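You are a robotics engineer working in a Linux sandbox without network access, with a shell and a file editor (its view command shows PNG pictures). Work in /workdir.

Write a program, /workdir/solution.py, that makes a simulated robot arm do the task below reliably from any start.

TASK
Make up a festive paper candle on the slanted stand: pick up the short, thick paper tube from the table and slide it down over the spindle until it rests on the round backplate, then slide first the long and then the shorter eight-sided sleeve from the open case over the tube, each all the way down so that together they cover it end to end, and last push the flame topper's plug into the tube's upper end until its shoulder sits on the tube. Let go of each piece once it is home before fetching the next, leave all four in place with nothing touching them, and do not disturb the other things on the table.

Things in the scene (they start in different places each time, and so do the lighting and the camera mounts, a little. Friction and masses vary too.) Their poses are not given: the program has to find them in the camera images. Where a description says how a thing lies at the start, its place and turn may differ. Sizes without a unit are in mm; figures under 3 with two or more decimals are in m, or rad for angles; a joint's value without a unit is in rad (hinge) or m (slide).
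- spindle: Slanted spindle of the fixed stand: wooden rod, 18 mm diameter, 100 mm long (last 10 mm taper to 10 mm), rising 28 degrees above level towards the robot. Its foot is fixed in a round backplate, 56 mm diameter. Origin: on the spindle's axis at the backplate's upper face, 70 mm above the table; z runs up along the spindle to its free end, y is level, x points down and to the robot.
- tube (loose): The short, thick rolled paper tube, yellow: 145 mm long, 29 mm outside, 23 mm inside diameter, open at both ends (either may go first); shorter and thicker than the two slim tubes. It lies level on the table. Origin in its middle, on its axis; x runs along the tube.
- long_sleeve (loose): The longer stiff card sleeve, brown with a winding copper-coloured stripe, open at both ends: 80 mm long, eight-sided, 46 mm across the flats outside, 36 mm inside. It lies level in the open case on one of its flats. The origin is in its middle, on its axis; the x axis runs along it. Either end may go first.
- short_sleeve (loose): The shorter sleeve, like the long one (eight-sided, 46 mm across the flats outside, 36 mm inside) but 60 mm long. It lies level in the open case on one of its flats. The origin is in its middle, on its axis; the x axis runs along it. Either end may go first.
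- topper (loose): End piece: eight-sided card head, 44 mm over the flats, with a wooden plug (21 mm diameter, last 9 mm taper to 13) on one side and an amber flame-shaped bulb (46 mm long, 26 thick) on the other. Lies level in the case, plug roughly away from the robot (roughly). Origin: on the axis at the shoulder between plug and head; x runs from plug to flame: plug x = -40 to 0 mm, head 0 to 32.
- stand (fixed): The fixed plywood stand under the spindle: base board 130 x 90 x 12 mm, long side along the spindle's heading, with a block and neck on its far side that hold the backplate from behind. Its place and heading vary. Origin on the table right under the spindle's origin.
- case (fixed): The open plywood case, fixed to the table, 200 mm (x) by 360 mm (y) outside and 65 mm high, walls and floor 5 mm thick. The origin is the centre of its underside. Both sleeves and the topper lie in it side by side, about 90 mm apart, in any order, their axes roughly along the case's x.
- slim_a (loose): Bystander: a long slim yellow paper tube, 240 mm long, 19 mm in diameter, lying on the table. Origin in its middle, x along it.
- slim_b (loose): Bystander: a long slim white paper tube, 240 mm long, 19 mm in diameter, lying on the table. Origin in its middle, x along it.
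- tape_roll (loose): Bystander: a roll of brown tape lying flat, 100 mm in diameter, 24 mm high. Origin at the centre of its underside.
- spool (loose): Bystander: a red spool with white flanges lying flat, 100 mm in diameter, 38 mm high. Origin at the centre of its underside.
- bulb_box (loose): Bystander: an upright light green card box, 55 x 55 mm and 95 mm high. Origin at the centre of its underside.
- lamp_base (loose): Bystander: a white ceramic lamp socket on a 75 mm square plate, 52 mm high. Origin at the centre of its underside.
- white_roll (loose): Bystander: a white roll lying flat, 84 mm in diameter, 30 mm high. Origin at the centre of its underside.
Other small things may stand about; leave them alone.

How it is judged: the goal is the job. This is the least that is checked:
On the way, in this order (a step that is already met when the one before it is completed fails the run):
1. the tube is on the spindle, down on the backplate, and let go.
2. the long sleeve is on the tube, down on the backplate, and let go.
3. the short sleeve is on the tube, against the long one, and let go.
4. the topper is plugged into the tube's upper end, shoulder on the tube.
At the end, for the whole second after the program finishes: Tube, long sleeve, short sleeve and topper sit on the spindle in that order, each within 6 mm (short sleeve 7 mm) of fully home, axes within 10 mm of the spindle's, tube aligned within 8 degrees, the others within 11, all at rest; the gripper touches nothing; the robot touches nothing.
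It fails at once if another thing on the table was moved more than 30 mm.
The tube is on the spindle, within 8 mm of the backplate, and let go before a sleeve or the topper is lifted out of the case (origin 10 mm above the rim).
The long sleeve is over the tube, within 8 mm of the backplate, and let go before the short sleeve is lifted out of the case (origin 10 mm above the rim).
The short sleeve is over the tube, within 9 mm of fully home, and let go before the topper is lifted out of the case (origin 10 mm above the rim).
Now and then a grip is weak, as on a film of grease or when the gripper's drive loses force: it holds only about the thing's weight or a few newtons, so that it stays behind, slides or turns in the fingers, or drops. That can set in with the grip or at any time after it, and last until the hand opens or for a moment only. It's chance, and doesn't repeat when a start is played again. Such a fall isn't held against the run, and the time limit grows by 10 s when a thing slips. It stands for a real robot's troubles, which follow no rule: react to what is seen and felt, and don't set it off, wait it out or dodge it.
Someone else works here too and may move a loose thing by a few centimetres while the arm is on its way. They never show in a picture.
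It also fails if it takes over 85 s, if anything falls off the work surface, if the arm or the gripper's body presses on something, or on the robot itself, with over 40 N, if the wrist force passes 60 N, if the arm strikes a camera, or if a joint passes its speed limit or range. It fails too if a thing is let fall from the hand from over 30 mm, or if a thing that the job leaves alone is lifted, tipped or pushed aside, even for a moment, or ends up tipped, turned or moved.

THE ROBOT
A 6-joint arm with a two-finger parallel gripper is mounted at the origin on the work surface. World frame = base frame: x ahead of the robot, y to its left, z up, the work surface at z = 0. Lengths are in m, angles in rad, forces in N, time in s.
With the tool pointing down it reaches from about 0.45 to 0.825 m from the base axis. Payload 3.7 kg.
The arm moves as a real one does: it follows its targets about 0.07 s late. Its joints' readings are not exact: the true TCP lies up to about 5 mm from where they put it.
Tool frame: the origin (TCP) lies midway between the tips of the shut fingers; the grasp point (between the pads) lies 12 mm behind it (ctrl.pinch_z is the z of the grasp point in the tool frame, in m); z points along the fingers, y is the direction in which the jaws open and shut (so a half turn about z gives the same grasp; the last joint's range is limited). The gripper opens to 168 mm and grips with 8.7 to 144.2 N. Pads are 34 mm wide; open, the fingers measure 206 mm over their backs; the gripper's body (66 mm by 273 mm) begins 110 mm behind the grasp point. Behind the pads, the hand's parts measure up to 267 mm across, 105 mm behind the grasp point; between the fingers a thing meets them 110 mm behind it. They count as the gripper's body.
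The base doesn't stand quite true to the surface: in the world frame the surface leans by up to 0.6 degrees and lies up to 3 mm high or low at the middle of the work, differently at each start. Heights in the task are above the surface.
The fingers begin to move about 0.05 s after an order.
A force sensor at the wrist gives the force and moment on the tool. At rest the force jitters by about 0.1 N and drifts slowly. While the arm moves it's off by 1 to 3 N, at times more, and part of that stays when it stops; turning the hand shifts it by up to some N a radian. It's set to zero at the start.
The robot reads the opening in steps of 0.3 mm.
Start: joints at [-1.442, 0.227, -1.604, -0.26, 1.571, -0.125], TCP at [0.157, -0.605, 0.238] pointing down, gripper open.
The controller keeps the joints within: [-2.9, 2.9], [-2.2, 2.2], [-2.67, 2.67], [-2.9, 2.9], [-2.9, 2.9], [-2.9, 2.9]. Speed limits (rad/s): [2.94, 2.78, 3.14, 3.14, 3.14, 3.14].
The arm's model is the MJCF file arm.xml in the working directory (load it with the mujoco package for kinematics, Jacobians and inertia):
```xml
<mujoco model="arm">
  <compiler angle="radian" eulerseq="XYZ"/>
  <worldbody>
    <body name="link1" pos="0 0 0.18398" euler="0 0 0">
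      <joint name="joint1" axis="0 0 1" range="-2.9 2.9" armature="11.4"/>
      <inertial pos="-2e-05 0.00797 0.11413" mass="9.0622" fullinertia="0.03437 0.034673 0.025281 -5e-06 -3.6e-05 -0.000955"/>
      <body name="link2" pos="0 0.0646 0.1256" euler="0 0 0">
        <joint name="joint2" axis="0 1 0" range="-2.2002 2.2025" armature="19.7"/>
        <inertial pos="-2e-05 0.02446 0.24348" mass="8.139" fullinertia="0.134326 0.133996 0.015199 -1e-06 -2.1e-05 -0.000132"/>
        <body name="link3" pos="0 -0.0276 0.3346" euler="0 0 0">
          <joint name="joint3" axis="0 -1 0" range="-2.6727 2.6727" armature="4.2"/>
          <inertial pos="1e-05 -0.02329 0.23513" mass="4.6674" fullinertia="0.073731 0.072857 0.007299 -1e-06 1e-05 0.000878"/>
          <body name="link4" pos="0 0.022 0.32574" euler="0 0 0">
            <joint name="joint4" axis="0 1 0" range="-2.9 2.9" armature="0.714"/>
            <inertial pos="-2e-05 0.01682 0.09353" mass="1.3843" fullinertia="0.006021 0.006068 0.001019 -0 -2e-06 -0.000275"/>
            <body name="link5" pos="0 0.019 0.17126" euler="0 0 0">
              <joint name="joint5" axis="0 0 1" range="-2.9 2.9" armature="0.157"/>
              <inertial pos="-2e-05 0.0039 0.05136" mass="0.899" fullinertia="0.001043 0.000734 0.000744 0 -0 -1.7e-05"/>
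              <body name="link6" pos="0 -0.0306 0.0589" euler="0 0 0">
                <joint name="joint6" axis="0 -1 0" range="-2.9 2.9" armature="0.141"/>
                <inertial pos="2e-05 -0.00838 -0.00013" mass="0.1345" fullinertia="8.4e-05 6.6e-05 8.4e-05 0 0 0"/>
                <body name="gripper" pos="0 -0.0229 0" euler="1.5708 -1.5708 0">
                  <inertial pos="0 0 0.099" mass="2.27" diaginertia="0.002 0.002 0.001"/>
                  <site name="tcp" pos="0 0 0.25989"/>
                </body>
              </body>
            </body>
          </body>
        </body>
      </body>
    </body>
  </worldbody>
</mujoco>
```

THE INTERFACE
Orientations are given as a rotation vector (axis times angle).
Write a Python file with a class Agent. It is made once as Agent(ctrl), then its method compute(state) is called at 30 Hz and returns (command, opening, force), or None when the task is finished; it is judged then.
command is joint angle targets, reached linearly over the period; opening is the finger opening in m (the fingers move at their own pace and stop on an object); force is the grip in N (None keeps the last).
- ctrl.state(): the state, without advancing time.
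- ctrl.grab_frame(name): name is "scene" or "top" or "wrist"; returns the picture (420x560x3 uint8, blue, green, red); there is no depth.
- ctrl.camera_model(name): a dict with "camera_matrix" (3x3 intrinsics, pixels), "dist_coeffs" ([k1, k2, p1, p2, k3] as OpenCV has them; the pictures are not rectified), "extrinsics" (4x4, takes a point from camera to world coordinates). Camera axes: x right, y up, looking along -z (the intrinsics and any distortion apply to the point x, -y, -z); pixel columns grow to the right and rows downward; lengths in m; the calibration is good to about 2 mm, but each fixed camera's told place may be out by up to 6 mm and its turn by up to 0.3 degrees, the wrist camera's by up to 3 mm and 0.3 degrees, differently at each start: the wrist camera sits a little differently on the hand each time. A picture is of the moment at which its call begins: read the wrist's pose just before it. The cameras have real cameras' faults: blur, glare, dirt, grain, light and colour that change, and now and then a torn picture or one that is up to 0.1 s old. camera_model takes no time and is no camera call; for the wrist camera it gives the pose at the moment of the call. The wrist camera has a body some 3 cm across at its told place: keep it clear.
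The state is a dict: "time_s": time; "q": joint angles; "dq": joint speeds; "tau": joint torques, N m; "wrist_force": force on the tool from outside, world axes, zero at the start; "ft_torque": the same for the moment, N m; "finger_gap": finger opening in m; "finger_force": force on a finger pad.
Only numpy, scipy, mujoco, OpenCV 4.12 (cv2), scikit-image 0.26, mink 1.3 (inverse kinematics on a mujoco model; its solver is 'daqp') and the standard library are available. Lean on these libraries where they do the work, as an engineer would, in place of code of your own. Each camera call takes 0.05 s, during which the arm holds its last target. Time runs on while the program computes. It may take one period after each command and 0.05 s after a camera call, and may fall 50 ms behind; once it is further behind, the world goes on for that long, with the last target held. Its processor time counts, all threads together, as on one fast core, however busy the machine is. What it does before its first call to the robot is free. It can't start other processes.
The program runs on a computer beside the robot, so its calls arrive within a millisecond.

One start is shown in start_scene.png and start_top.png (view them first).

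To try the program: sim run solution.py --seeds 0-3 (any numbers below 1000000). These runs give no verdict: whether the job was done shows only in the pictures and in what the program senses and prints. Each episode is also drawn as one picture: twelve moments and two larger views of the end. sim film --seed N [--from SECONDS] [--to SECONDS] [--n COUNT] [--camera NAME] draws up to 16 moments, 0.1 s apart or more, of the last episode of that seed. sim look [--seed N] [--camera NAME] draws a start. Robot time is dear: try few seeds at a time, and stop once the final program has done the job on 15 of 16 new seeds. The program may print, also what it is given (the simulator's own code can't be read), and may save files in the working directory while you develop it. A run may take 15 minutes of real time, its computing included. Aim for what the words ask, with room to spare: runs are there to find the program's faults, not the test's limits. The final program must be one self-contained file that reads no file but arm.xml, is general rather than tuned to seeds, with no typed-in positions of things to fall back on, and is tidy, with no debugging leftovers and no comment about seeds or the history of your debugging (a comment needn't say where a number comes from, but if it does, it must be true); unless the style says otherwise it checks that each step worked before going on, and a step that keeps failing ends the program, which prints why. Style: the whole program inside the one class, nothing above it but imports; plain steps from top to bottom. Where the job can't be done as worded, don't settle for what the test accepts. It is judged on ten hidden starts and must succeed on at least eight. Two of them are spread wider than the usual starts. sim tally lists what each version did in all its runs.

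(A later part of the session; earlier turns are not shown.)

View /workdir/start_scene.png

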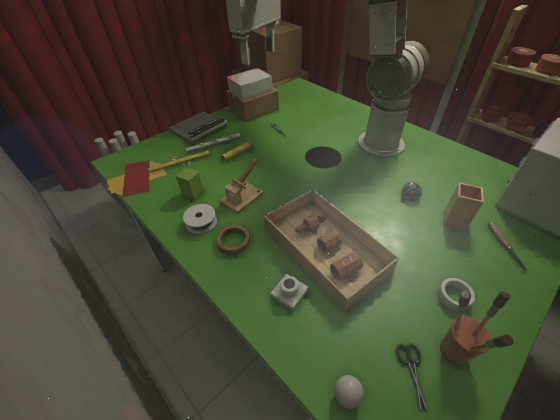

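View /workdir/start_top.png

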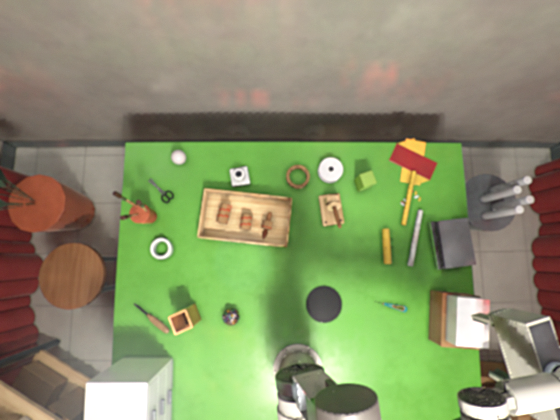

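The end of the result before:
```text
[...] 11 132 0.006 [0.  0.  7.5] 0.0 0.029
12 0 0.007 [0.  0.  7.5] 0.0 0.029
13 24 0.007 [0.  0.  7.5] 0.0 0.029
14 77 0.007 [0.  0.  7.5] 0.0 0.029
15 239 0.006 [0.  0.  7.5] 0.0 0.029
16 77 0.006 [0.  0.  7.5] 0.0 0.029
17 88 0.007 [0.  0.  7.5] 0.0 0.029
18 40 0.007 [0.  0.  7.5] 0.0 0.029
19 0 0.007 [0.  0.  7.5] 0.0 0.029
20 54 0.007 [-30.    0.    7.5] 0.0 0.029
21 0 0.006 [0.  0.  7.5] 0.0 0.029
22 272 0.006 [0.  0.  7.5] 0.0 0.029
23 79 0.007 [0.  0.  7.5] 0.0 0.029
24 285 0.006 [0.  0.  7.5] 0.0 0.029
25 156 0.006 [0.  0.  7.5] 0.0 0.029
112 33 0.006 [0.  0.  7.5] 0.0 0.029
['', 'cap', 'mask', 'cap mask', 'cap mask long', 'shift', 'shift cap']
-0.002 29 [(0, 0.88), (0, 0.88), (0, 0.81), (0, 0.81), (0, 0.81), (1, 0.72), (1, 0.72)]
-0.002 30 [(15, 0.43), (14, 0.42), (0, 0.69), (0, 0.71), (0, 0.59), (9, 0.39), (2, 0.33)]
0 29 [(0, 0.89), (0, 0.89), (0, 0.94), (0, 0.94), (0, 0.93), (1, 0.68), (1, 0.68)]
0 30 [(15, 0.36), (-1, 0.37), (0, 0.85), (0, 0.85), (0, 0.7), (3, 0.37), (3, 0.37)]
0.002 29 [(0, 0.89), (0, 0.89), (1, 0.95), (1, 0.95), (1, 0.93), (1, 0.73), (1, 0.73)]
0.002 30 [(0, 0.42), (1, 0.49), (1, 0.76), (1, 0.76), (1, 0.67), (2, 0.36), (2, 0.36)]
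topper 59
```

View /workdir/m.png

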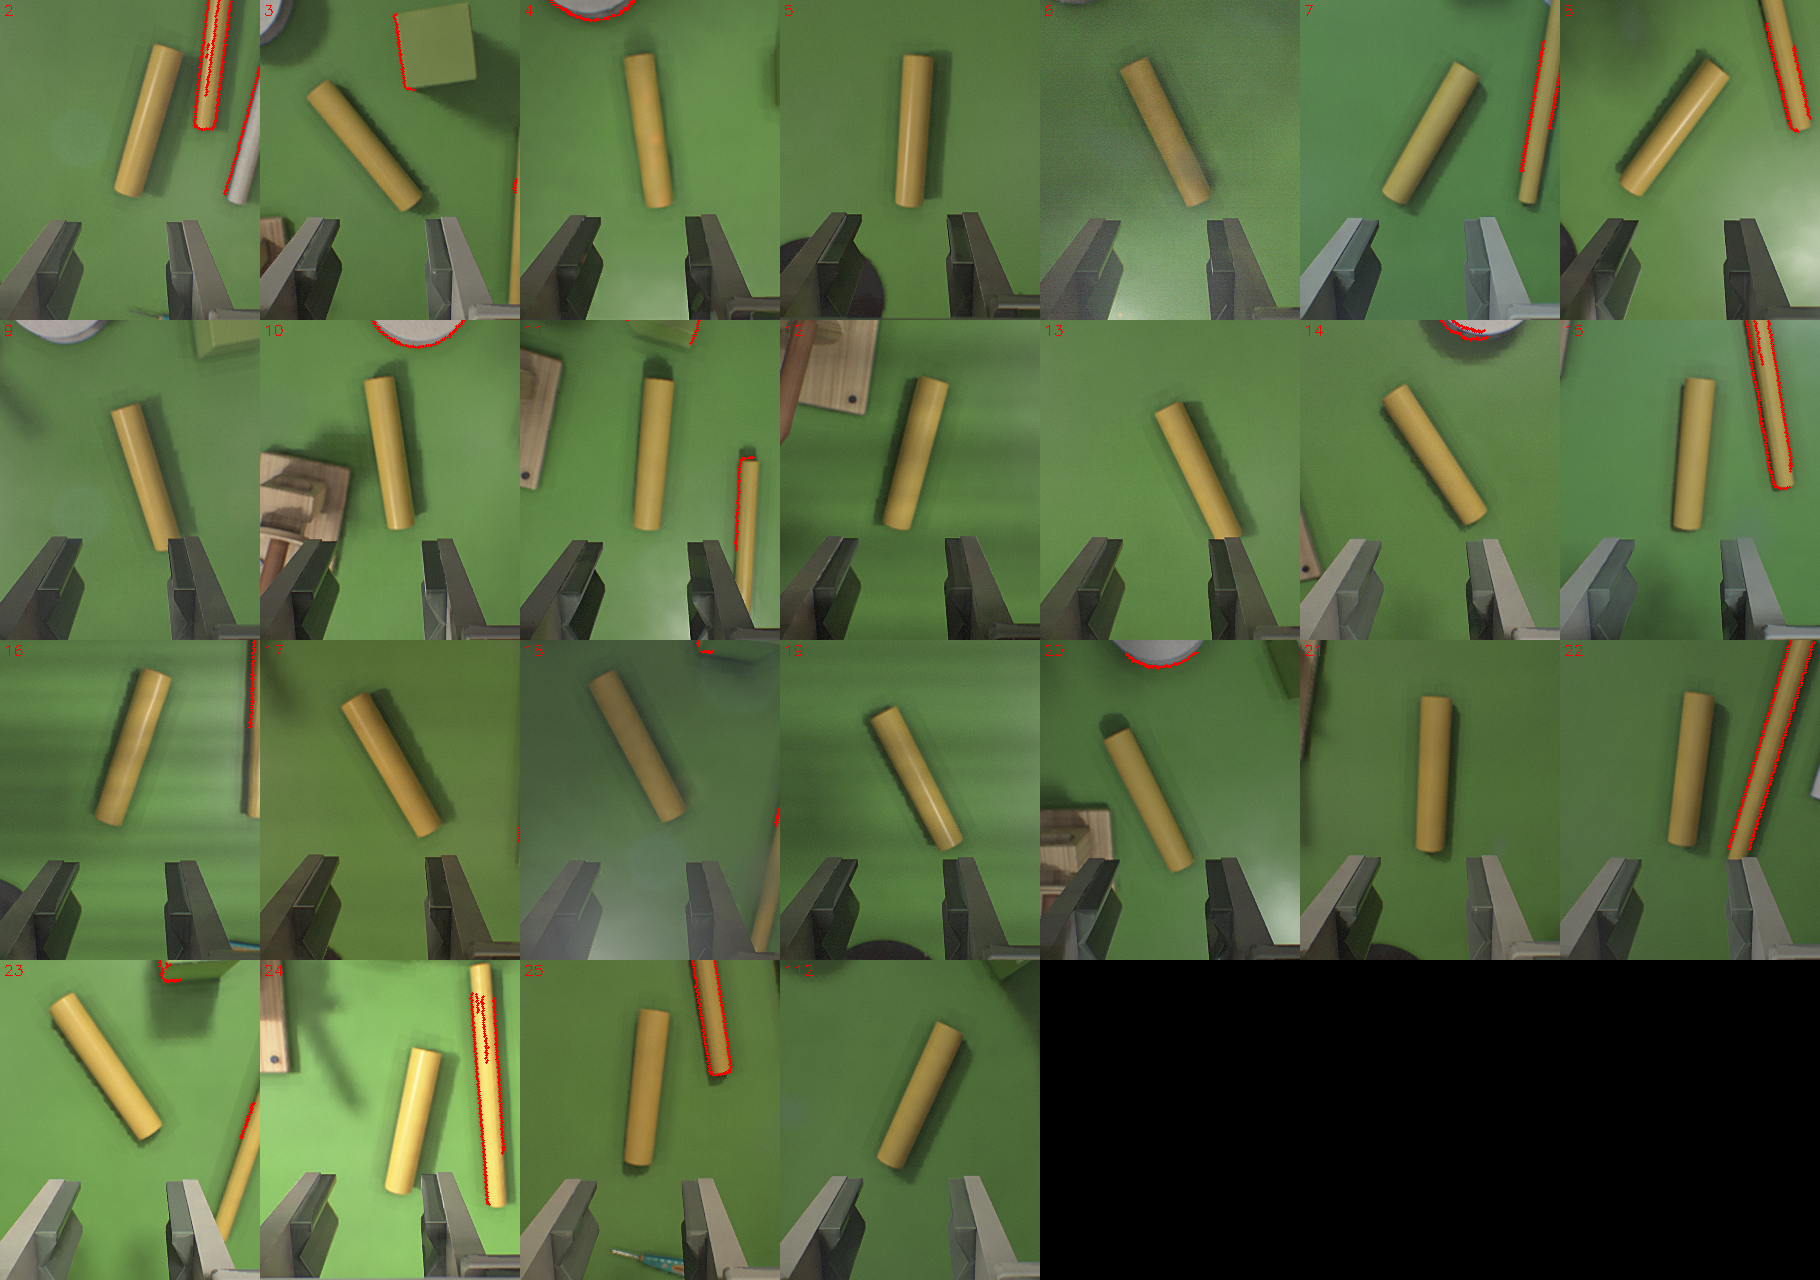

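```bash
cd /workdir && sim run solution.py --seeds 105,112; sim tally | tail -1; sim film --seed 105 --from 9 --to 24 --n 16 --camera wrist
```

View /workdir/pics/part_20_105.png

```text
seed 105: ran (67.94 s, 3.06 s of it while the program computed)
  peaks (forces smoothed over 0.04 s; joint_speed as a share of its limit): {'wrist_N': 28.02, 'joint_speed': 0.64}; upsets: ['tube was moved 29 mm at 7.2 s']
  printed:
    13.8 s: the tube needs a better grip.
    29.9 s: the tube is home.
    42.2 s: the long sleeve is home.
    54.3 s: the short sleeve is home.
    66.5 s: the topper is home.
seed 112: ran (57.7 s, 3.75 s of it while the program computed)
  peaks (forces smoothed over 0.04 s; joint_speed as a share of its limit): {'wrist_N': 33.65, 'joint_speed': 0.62}
  printed:
    18.9 s: the tube is home.
    31.7 s: the long sleeve is home.
    43.9 s: the short sleeve is home.
    56.2 s: the topper is home.
seed 105 drawn, picture: /workdir/pics/film_85_105.png
seed 112 drawn, picture: /workdir/pics/film_85_112.png
2 run
version 16, solution.py as it stands: 2 runs, on seeds 105,112; peak wrist force 34 N, highest fall 1 mm, largest shift of a thing to be left alone 0 mm
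picture: /workdir/pics/part_20_105.png
```

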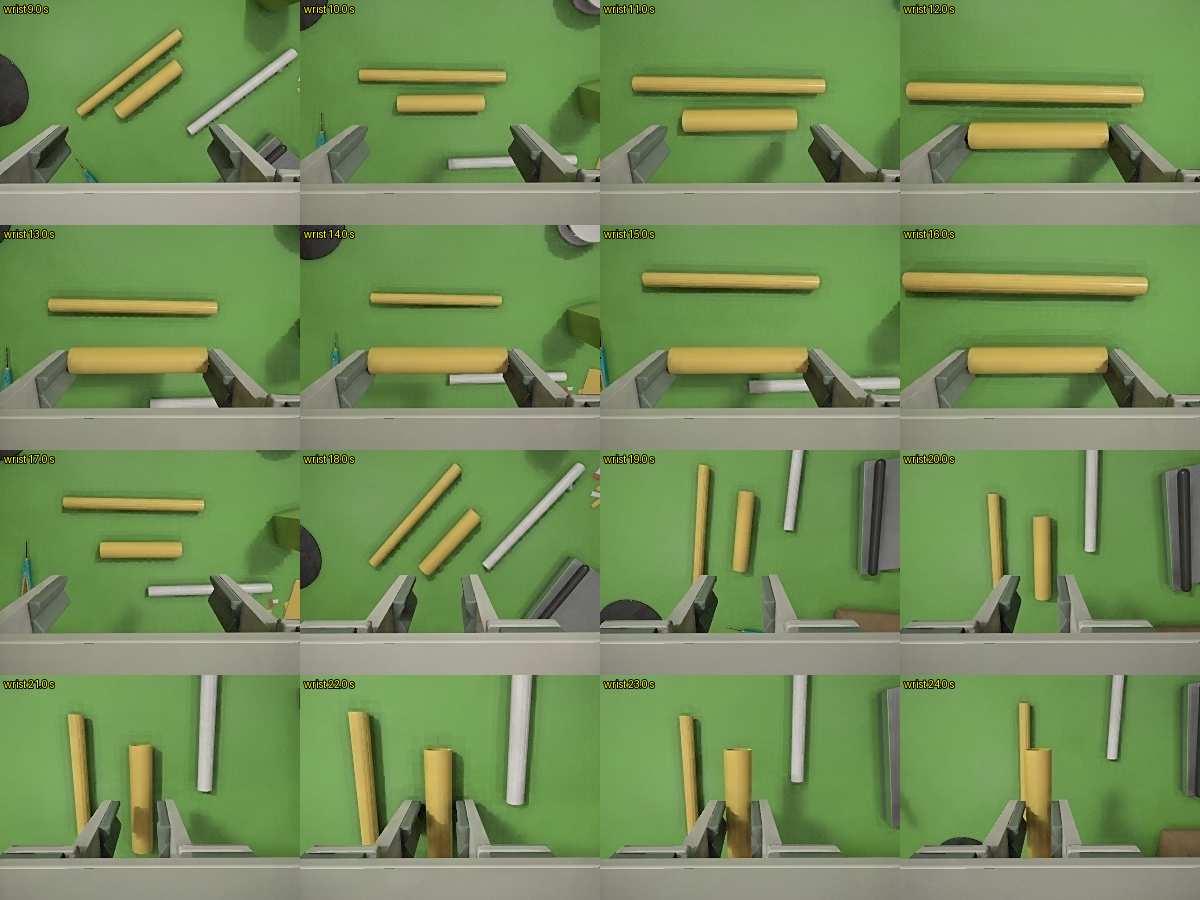

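```bash
cd /workdir && awk 'length>120' solution.py; grep -n -i -E "seed|self\.note|debug|pickle" solution.py; sim run solution.py --seeds 200-207 | sed 's/(forces smoothed.*limit)//' | grep -v -E "printed:|drawn"; sim tally | tail -1
```

```text
seed 200: ran (58.3 s, 3.22 s of it while the program computed)
  peaks : {'wrist_N': 17.75, 'joint_speed': 0.57}
    18.9 s: the tube is home.
    31.9 s: the long sleeve is home.
    44.4 s: the short sleeve is home.
    56.9 s: the topper is home.
seed 201: ran (57.22 s, 3.3 s of it while the program computed)
  peaks : {'wrist_N': 20.72, 'joint_speed': 0.55}
    18.7 s: the tube is home.
    31.5 s: the long sleeve is home.
    43.8 s: the short sleeve is home.
    55.8 s: the topper is home.
seed 202: ran (57.83 s, 3.18 s of it while the program computed)
  peaks : {'wrist_N': 25.74, 'joint_speed': 0.55}
    18.6 s: the tube is home.
    31.4 s: the long sleeve is home.
    44.1 s: the short sleeve is home.
    56.0 s: the topper is home.
seed 203: ran (57.73 s, 2.88 s of it while the program computed)
  peaks : {'wrist_N': 16.8, 'joint_speed': 0.58}; upsets: ['tube was moved 23 mm at 7.0 s']
    18.9 s: the tube is home.
    31.5 s: the long sleeve is home.
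    43.8 s: the short sleeve is home.
    56.3 s: the topper is home.
seed 204: ran (57.44 s, 3.82 s of it while the program computed)
  peaks : {'wrist_N': 18.67, 'joint_speed': 0.6}
    18.8 s: the tube is home.
    31.6 s: the long sleeve is home.
    44.0 s: the short sleeve is home.
    56.0 s: the topper is home.
seed 205: ran (56.91 s, 2.96 s of it while the program computed)
  peaks : {'wrist_N': 21.04, 'joint_speed': 0.53}; upsets: ['tube was moved 21 mm at 7.0 s']
    18.6 s: the tube is home.
    31.5 s: the long sleeve is home.
    43.1 s: the short sleeve is home.
    55.5 s: the topper is home.
seed 206: ran (57.83 s, 3.38 s of it while the program computed)
  peaks : {'wrist_N': 18.51, 'joint_speed': 0.61}; upsets: ['tube was moved 22 mm at 7.3 s']
    18.6 s: the tube is home.
    31.0 s: the long sleeve is home.
    43.6 s: the short sleeve is home.
    56.1 s: the topper is home.
seed 207: ran (59.13 s, 3.64 s of it while the program computed)
  peaks : {'wrist_N': 17.1, 'joint_speed': 0.59}; upsets: ['tube was moved 16 mm at 1.7 s']
    19.5 s: the tube is home.
    33.2 s: the long sleeve is home.
    45.6 s: the short sleeve is home.
    57.7 s: the topper is home.
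8 run
version 16, solution.py as it stands: 10 runs, on seeds 105,112,200-207; peak wrist force 34 N, highest fall 1 mm, largest shift of a thing to be left alone 0 mm
```

```bash
cd /workdir && sim run solution.py --seeds 208-215 | sed 's/(forces smoothed.*limit)//' | grep -v -E "printed:|drawn"; sim tally | tail -1; python3 -c "
import cv2,glob,numpy as np
T=[]
for s in range(200,216):
    f=sorted(glob.glob(f'pics/film_*_{s}.png'))[-1]
    im=cv2.imread(f); c=cv2.resize(im[675:885,220:330],None,fx=1.5,fy=1.5,interpolation=cv2.INTER_CUBIC)
    d=cv2.resize(im[500:605,990:1100],(330,315),interpolation=cv2.INTER_CUBIC);c=np.hstack([c,d])
    cv2.putText(c,str(s),(4,305),0,.7,(0,255,255),2);T.append(c)
cv2.imwrite('m.png',np.vstack([np.hstack(T[i:i+4]) for i in range(0,16,4)]))
"
```

View /workdir/m.png

```text
seed 208: ran (58.55 s, 3.23 s of it while the program computed)
  peaks : {'wrist_N': 22.09, 'joint_speed': 0.55}
    18.7 s: the tube is home.
    31.9 s: the long sleeve is home.
    44.4 s: the short sleeve is home.
    57.1 s: the topper is home.
seed 209: ran (57.81 s, 4.03 s of it while the program computed)
  peaks : {'wrist_N': 20.57, 'joint_speed': 0.59}
    18.9 s: the tube is home.
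    31.6 s: the long sleeve is home.
    44.2 s: the short sleeve is home.
    56.4 s: the topper is home.
seed 210: ran (57.37 s, 3.12 s of it while the program computed)
  peaks : {'wrist_N': 19.8, 'joint_speed': 0.61}; upsets: ['tube was moved 23 mm at 6.9 s']
    19.2 s: the tube is home.
    31.8 s: the long sleeve is home.
    43.8 s: the short sleeve is home.
    55.9 s: the topper is home.
seed 211: ran (58.03 s, 3.62 s of it while the program computed)
  peaks : {'wrist_N': 18.03, 'joint_speed': 0.56}; upsets: ['tube was moved 22 mm at 2.0 s']
    18.5 s: the tube is home.
    31.6 s: the long sleeve is home.
    44.4 s: the short sleeve is home.
    56.6 s: the topper is home.
seed 212: ran (58.88 s, 3.96 s of it while the program computed)
  peaks : {'wrist_N': 16.89, 'joint_speed': 0.61}
    19.5 s: the tube is home.
    32.7 s: the long sleeve is home.
    45.2 s: the short sleeve is home.
    57.4 s: the topper is home.
seed 213: ran (57.56 s, 3.31 s of it while the program computed)
  peaks : {'wrist_N': 29.78, 'joint_speed': 0.57}
    19.1 s: the tube is home.
    31.9 s: the long sleeve is home.
    44.0 s: the short sleeve is home.
    55.8 s: the topper is home.
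seed 214: ran (41.19 s, 2.51 s of it while the program computed)
  peaks : {'wrist_N': 3.76, 'joint_speed': 0.6}; upsets: ['tube was moved 24 mm at 2.2 s']
    14.1 s: the tube needs a better grip.
    25.2 s: the tube was not gripped properly.
    32.6 s: the tube was not gripped properly.
    39.9 s: the tube was not gripped properly.
    Stopped: 4 tries at the tube failed.
seed 215: ran (57.98 s, 3.96 s of it while the program computed)
  peaks : {'wrist_N': 16.99, 'joint_speed': 0.59}; upsets: ['tube was moved 25 mm at 1.9 s']
    18.8 s: the tube is home.
    31.8 s: the long sleeve is home.
    44.4 s: the short sleeve is home.
    56.5 s: the topper is home.
8 run
version 16, solution.py as it stands: 18 runs, on seeds 105,112,200-215; peak wrist force 34 N, highest fall 1 mm, largest shift of a thing to be left alone 16 mm
```

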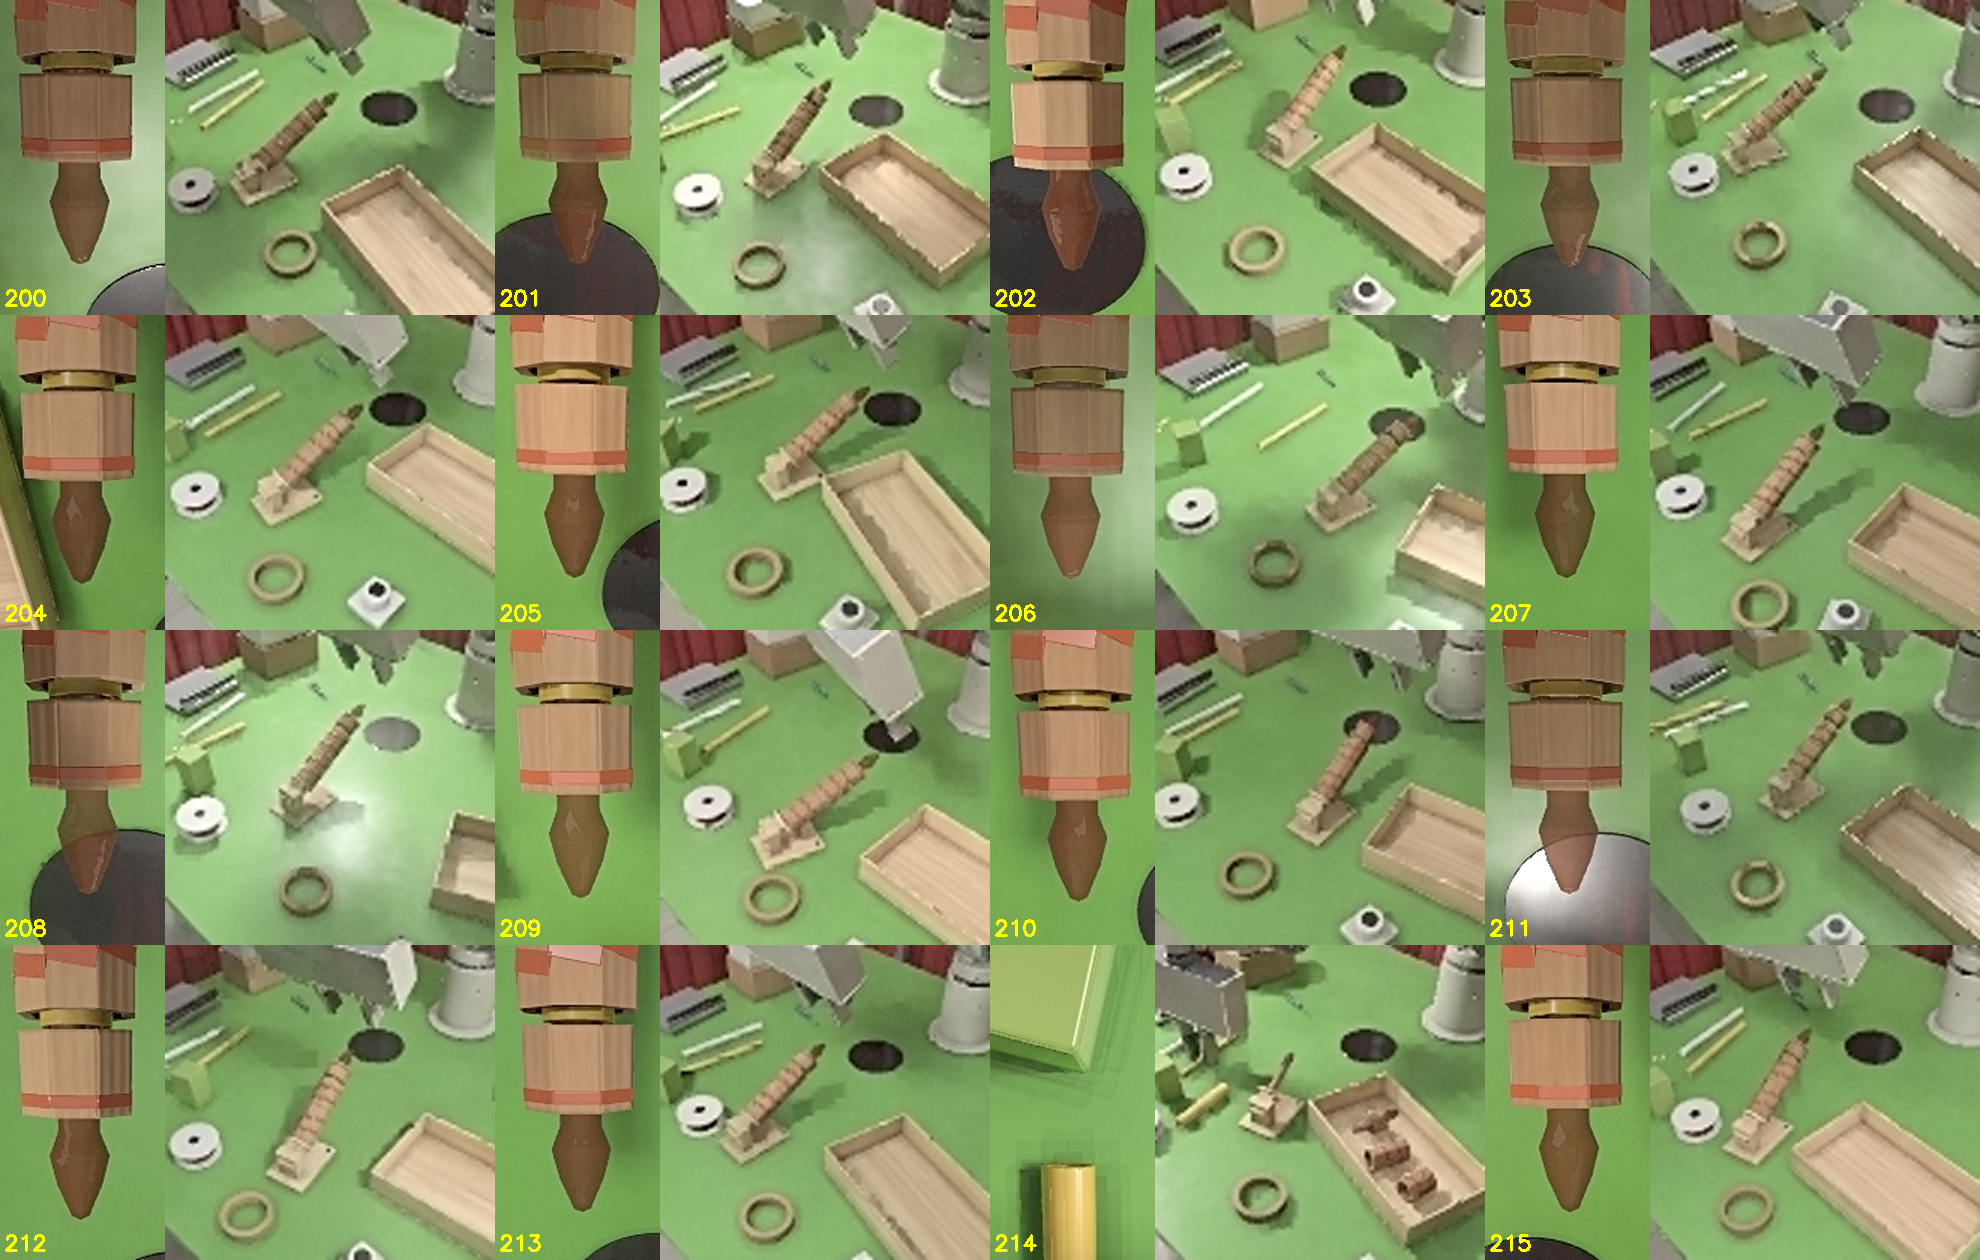

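```bash
cd /workdir && sim film --seed 214 --from 8 --to 24 --n 16 --camera wrist; for s in $(seq 208 215); do sim film --seed $s --from 0 --to 90 --n 2 --camera top; done >list.txt; python3 -c "
import cv2,numpy as np
T=[]
for l in open('list.txt'):
    f=l.split()[-1];im=cv2.imread(f).astype(np.float32)
    a,b=[cv2.GaussianBlur(x,(0,0),.7)[130:400,130:520] for x in (im[:,:600],im[:,600:])]
    b*=np.median(a,(0,1))/np.median(b,(0,1))
    c=np.uint8(np.clip(128+2*(b-a),0,255))
    cv2.putText(c,f[-7:-4],(4,20),0,.7,(0,255,255),2);T.append(c)
cv2.imwrite('m.png',np.vstack([np.hstack(T[i:i+4]) for i in (0,4)]))
"
```

View /workdir/pics/part_21_214.png

View /workdir/m.png

```text
picture: /workdir/pics/part_21_214.png
```

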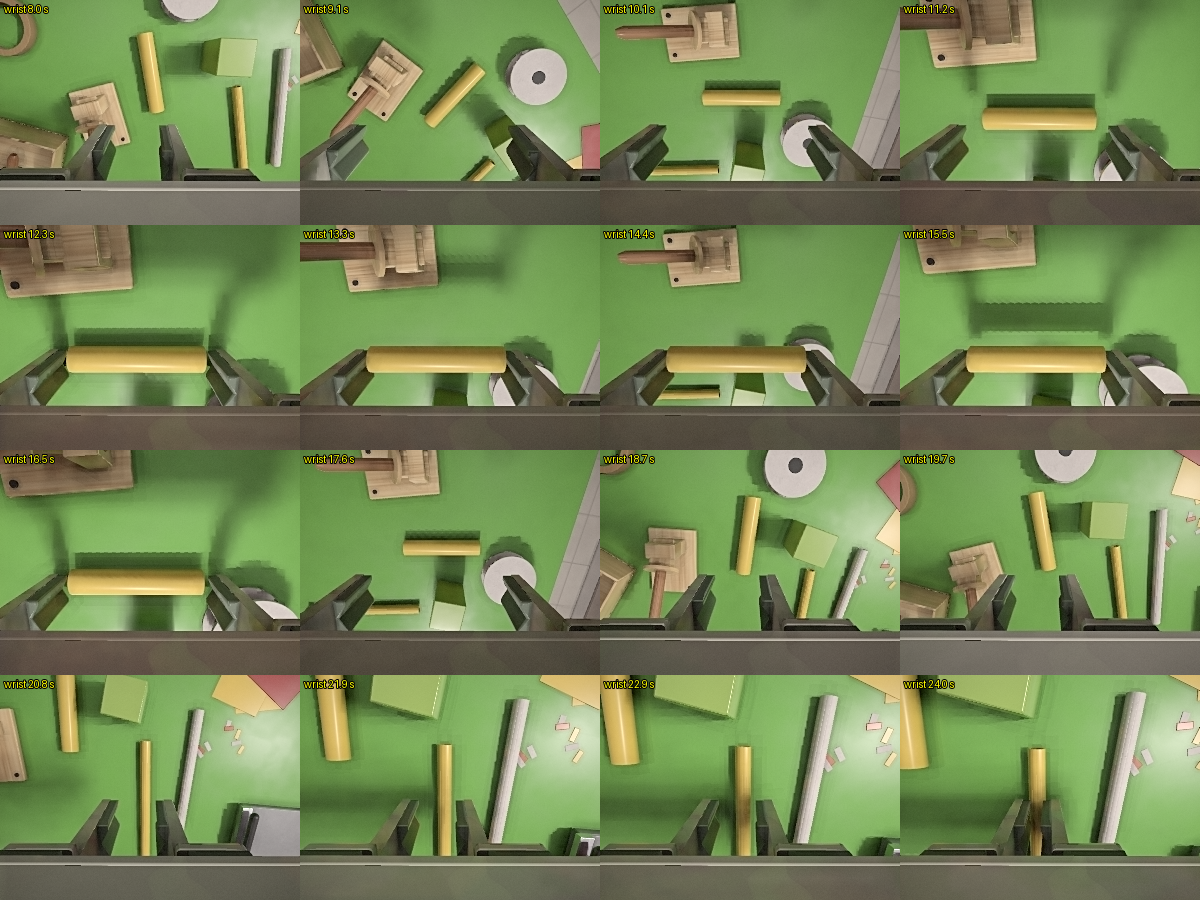

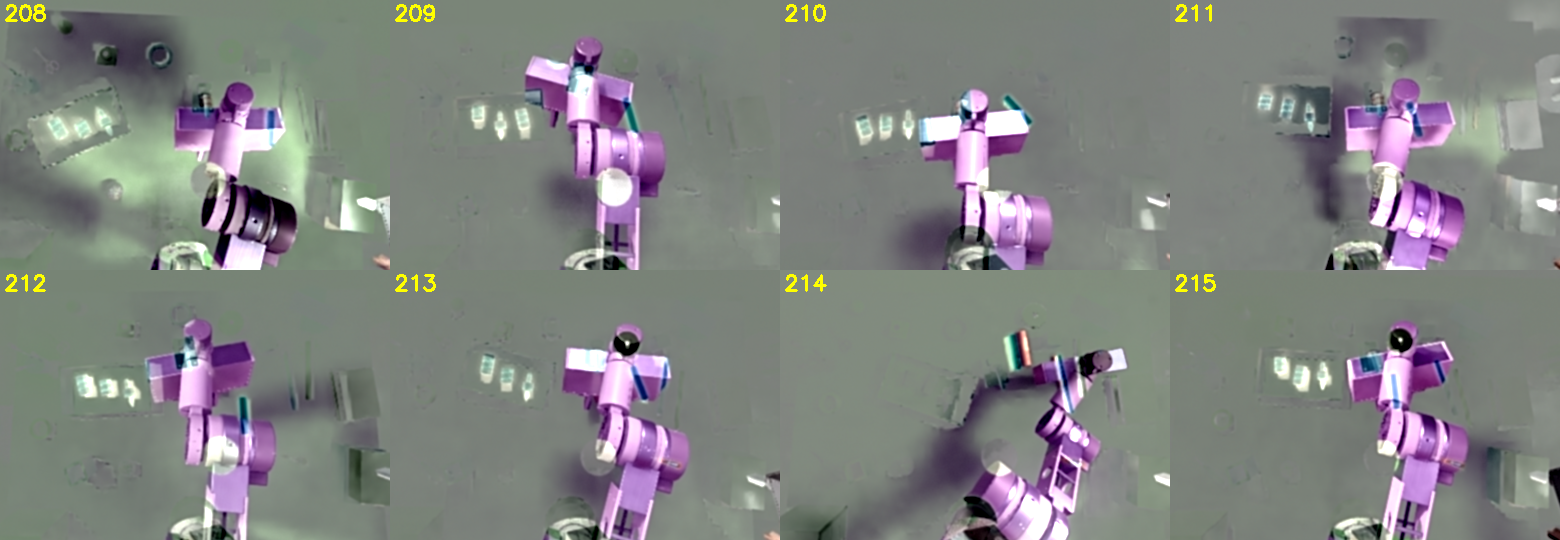

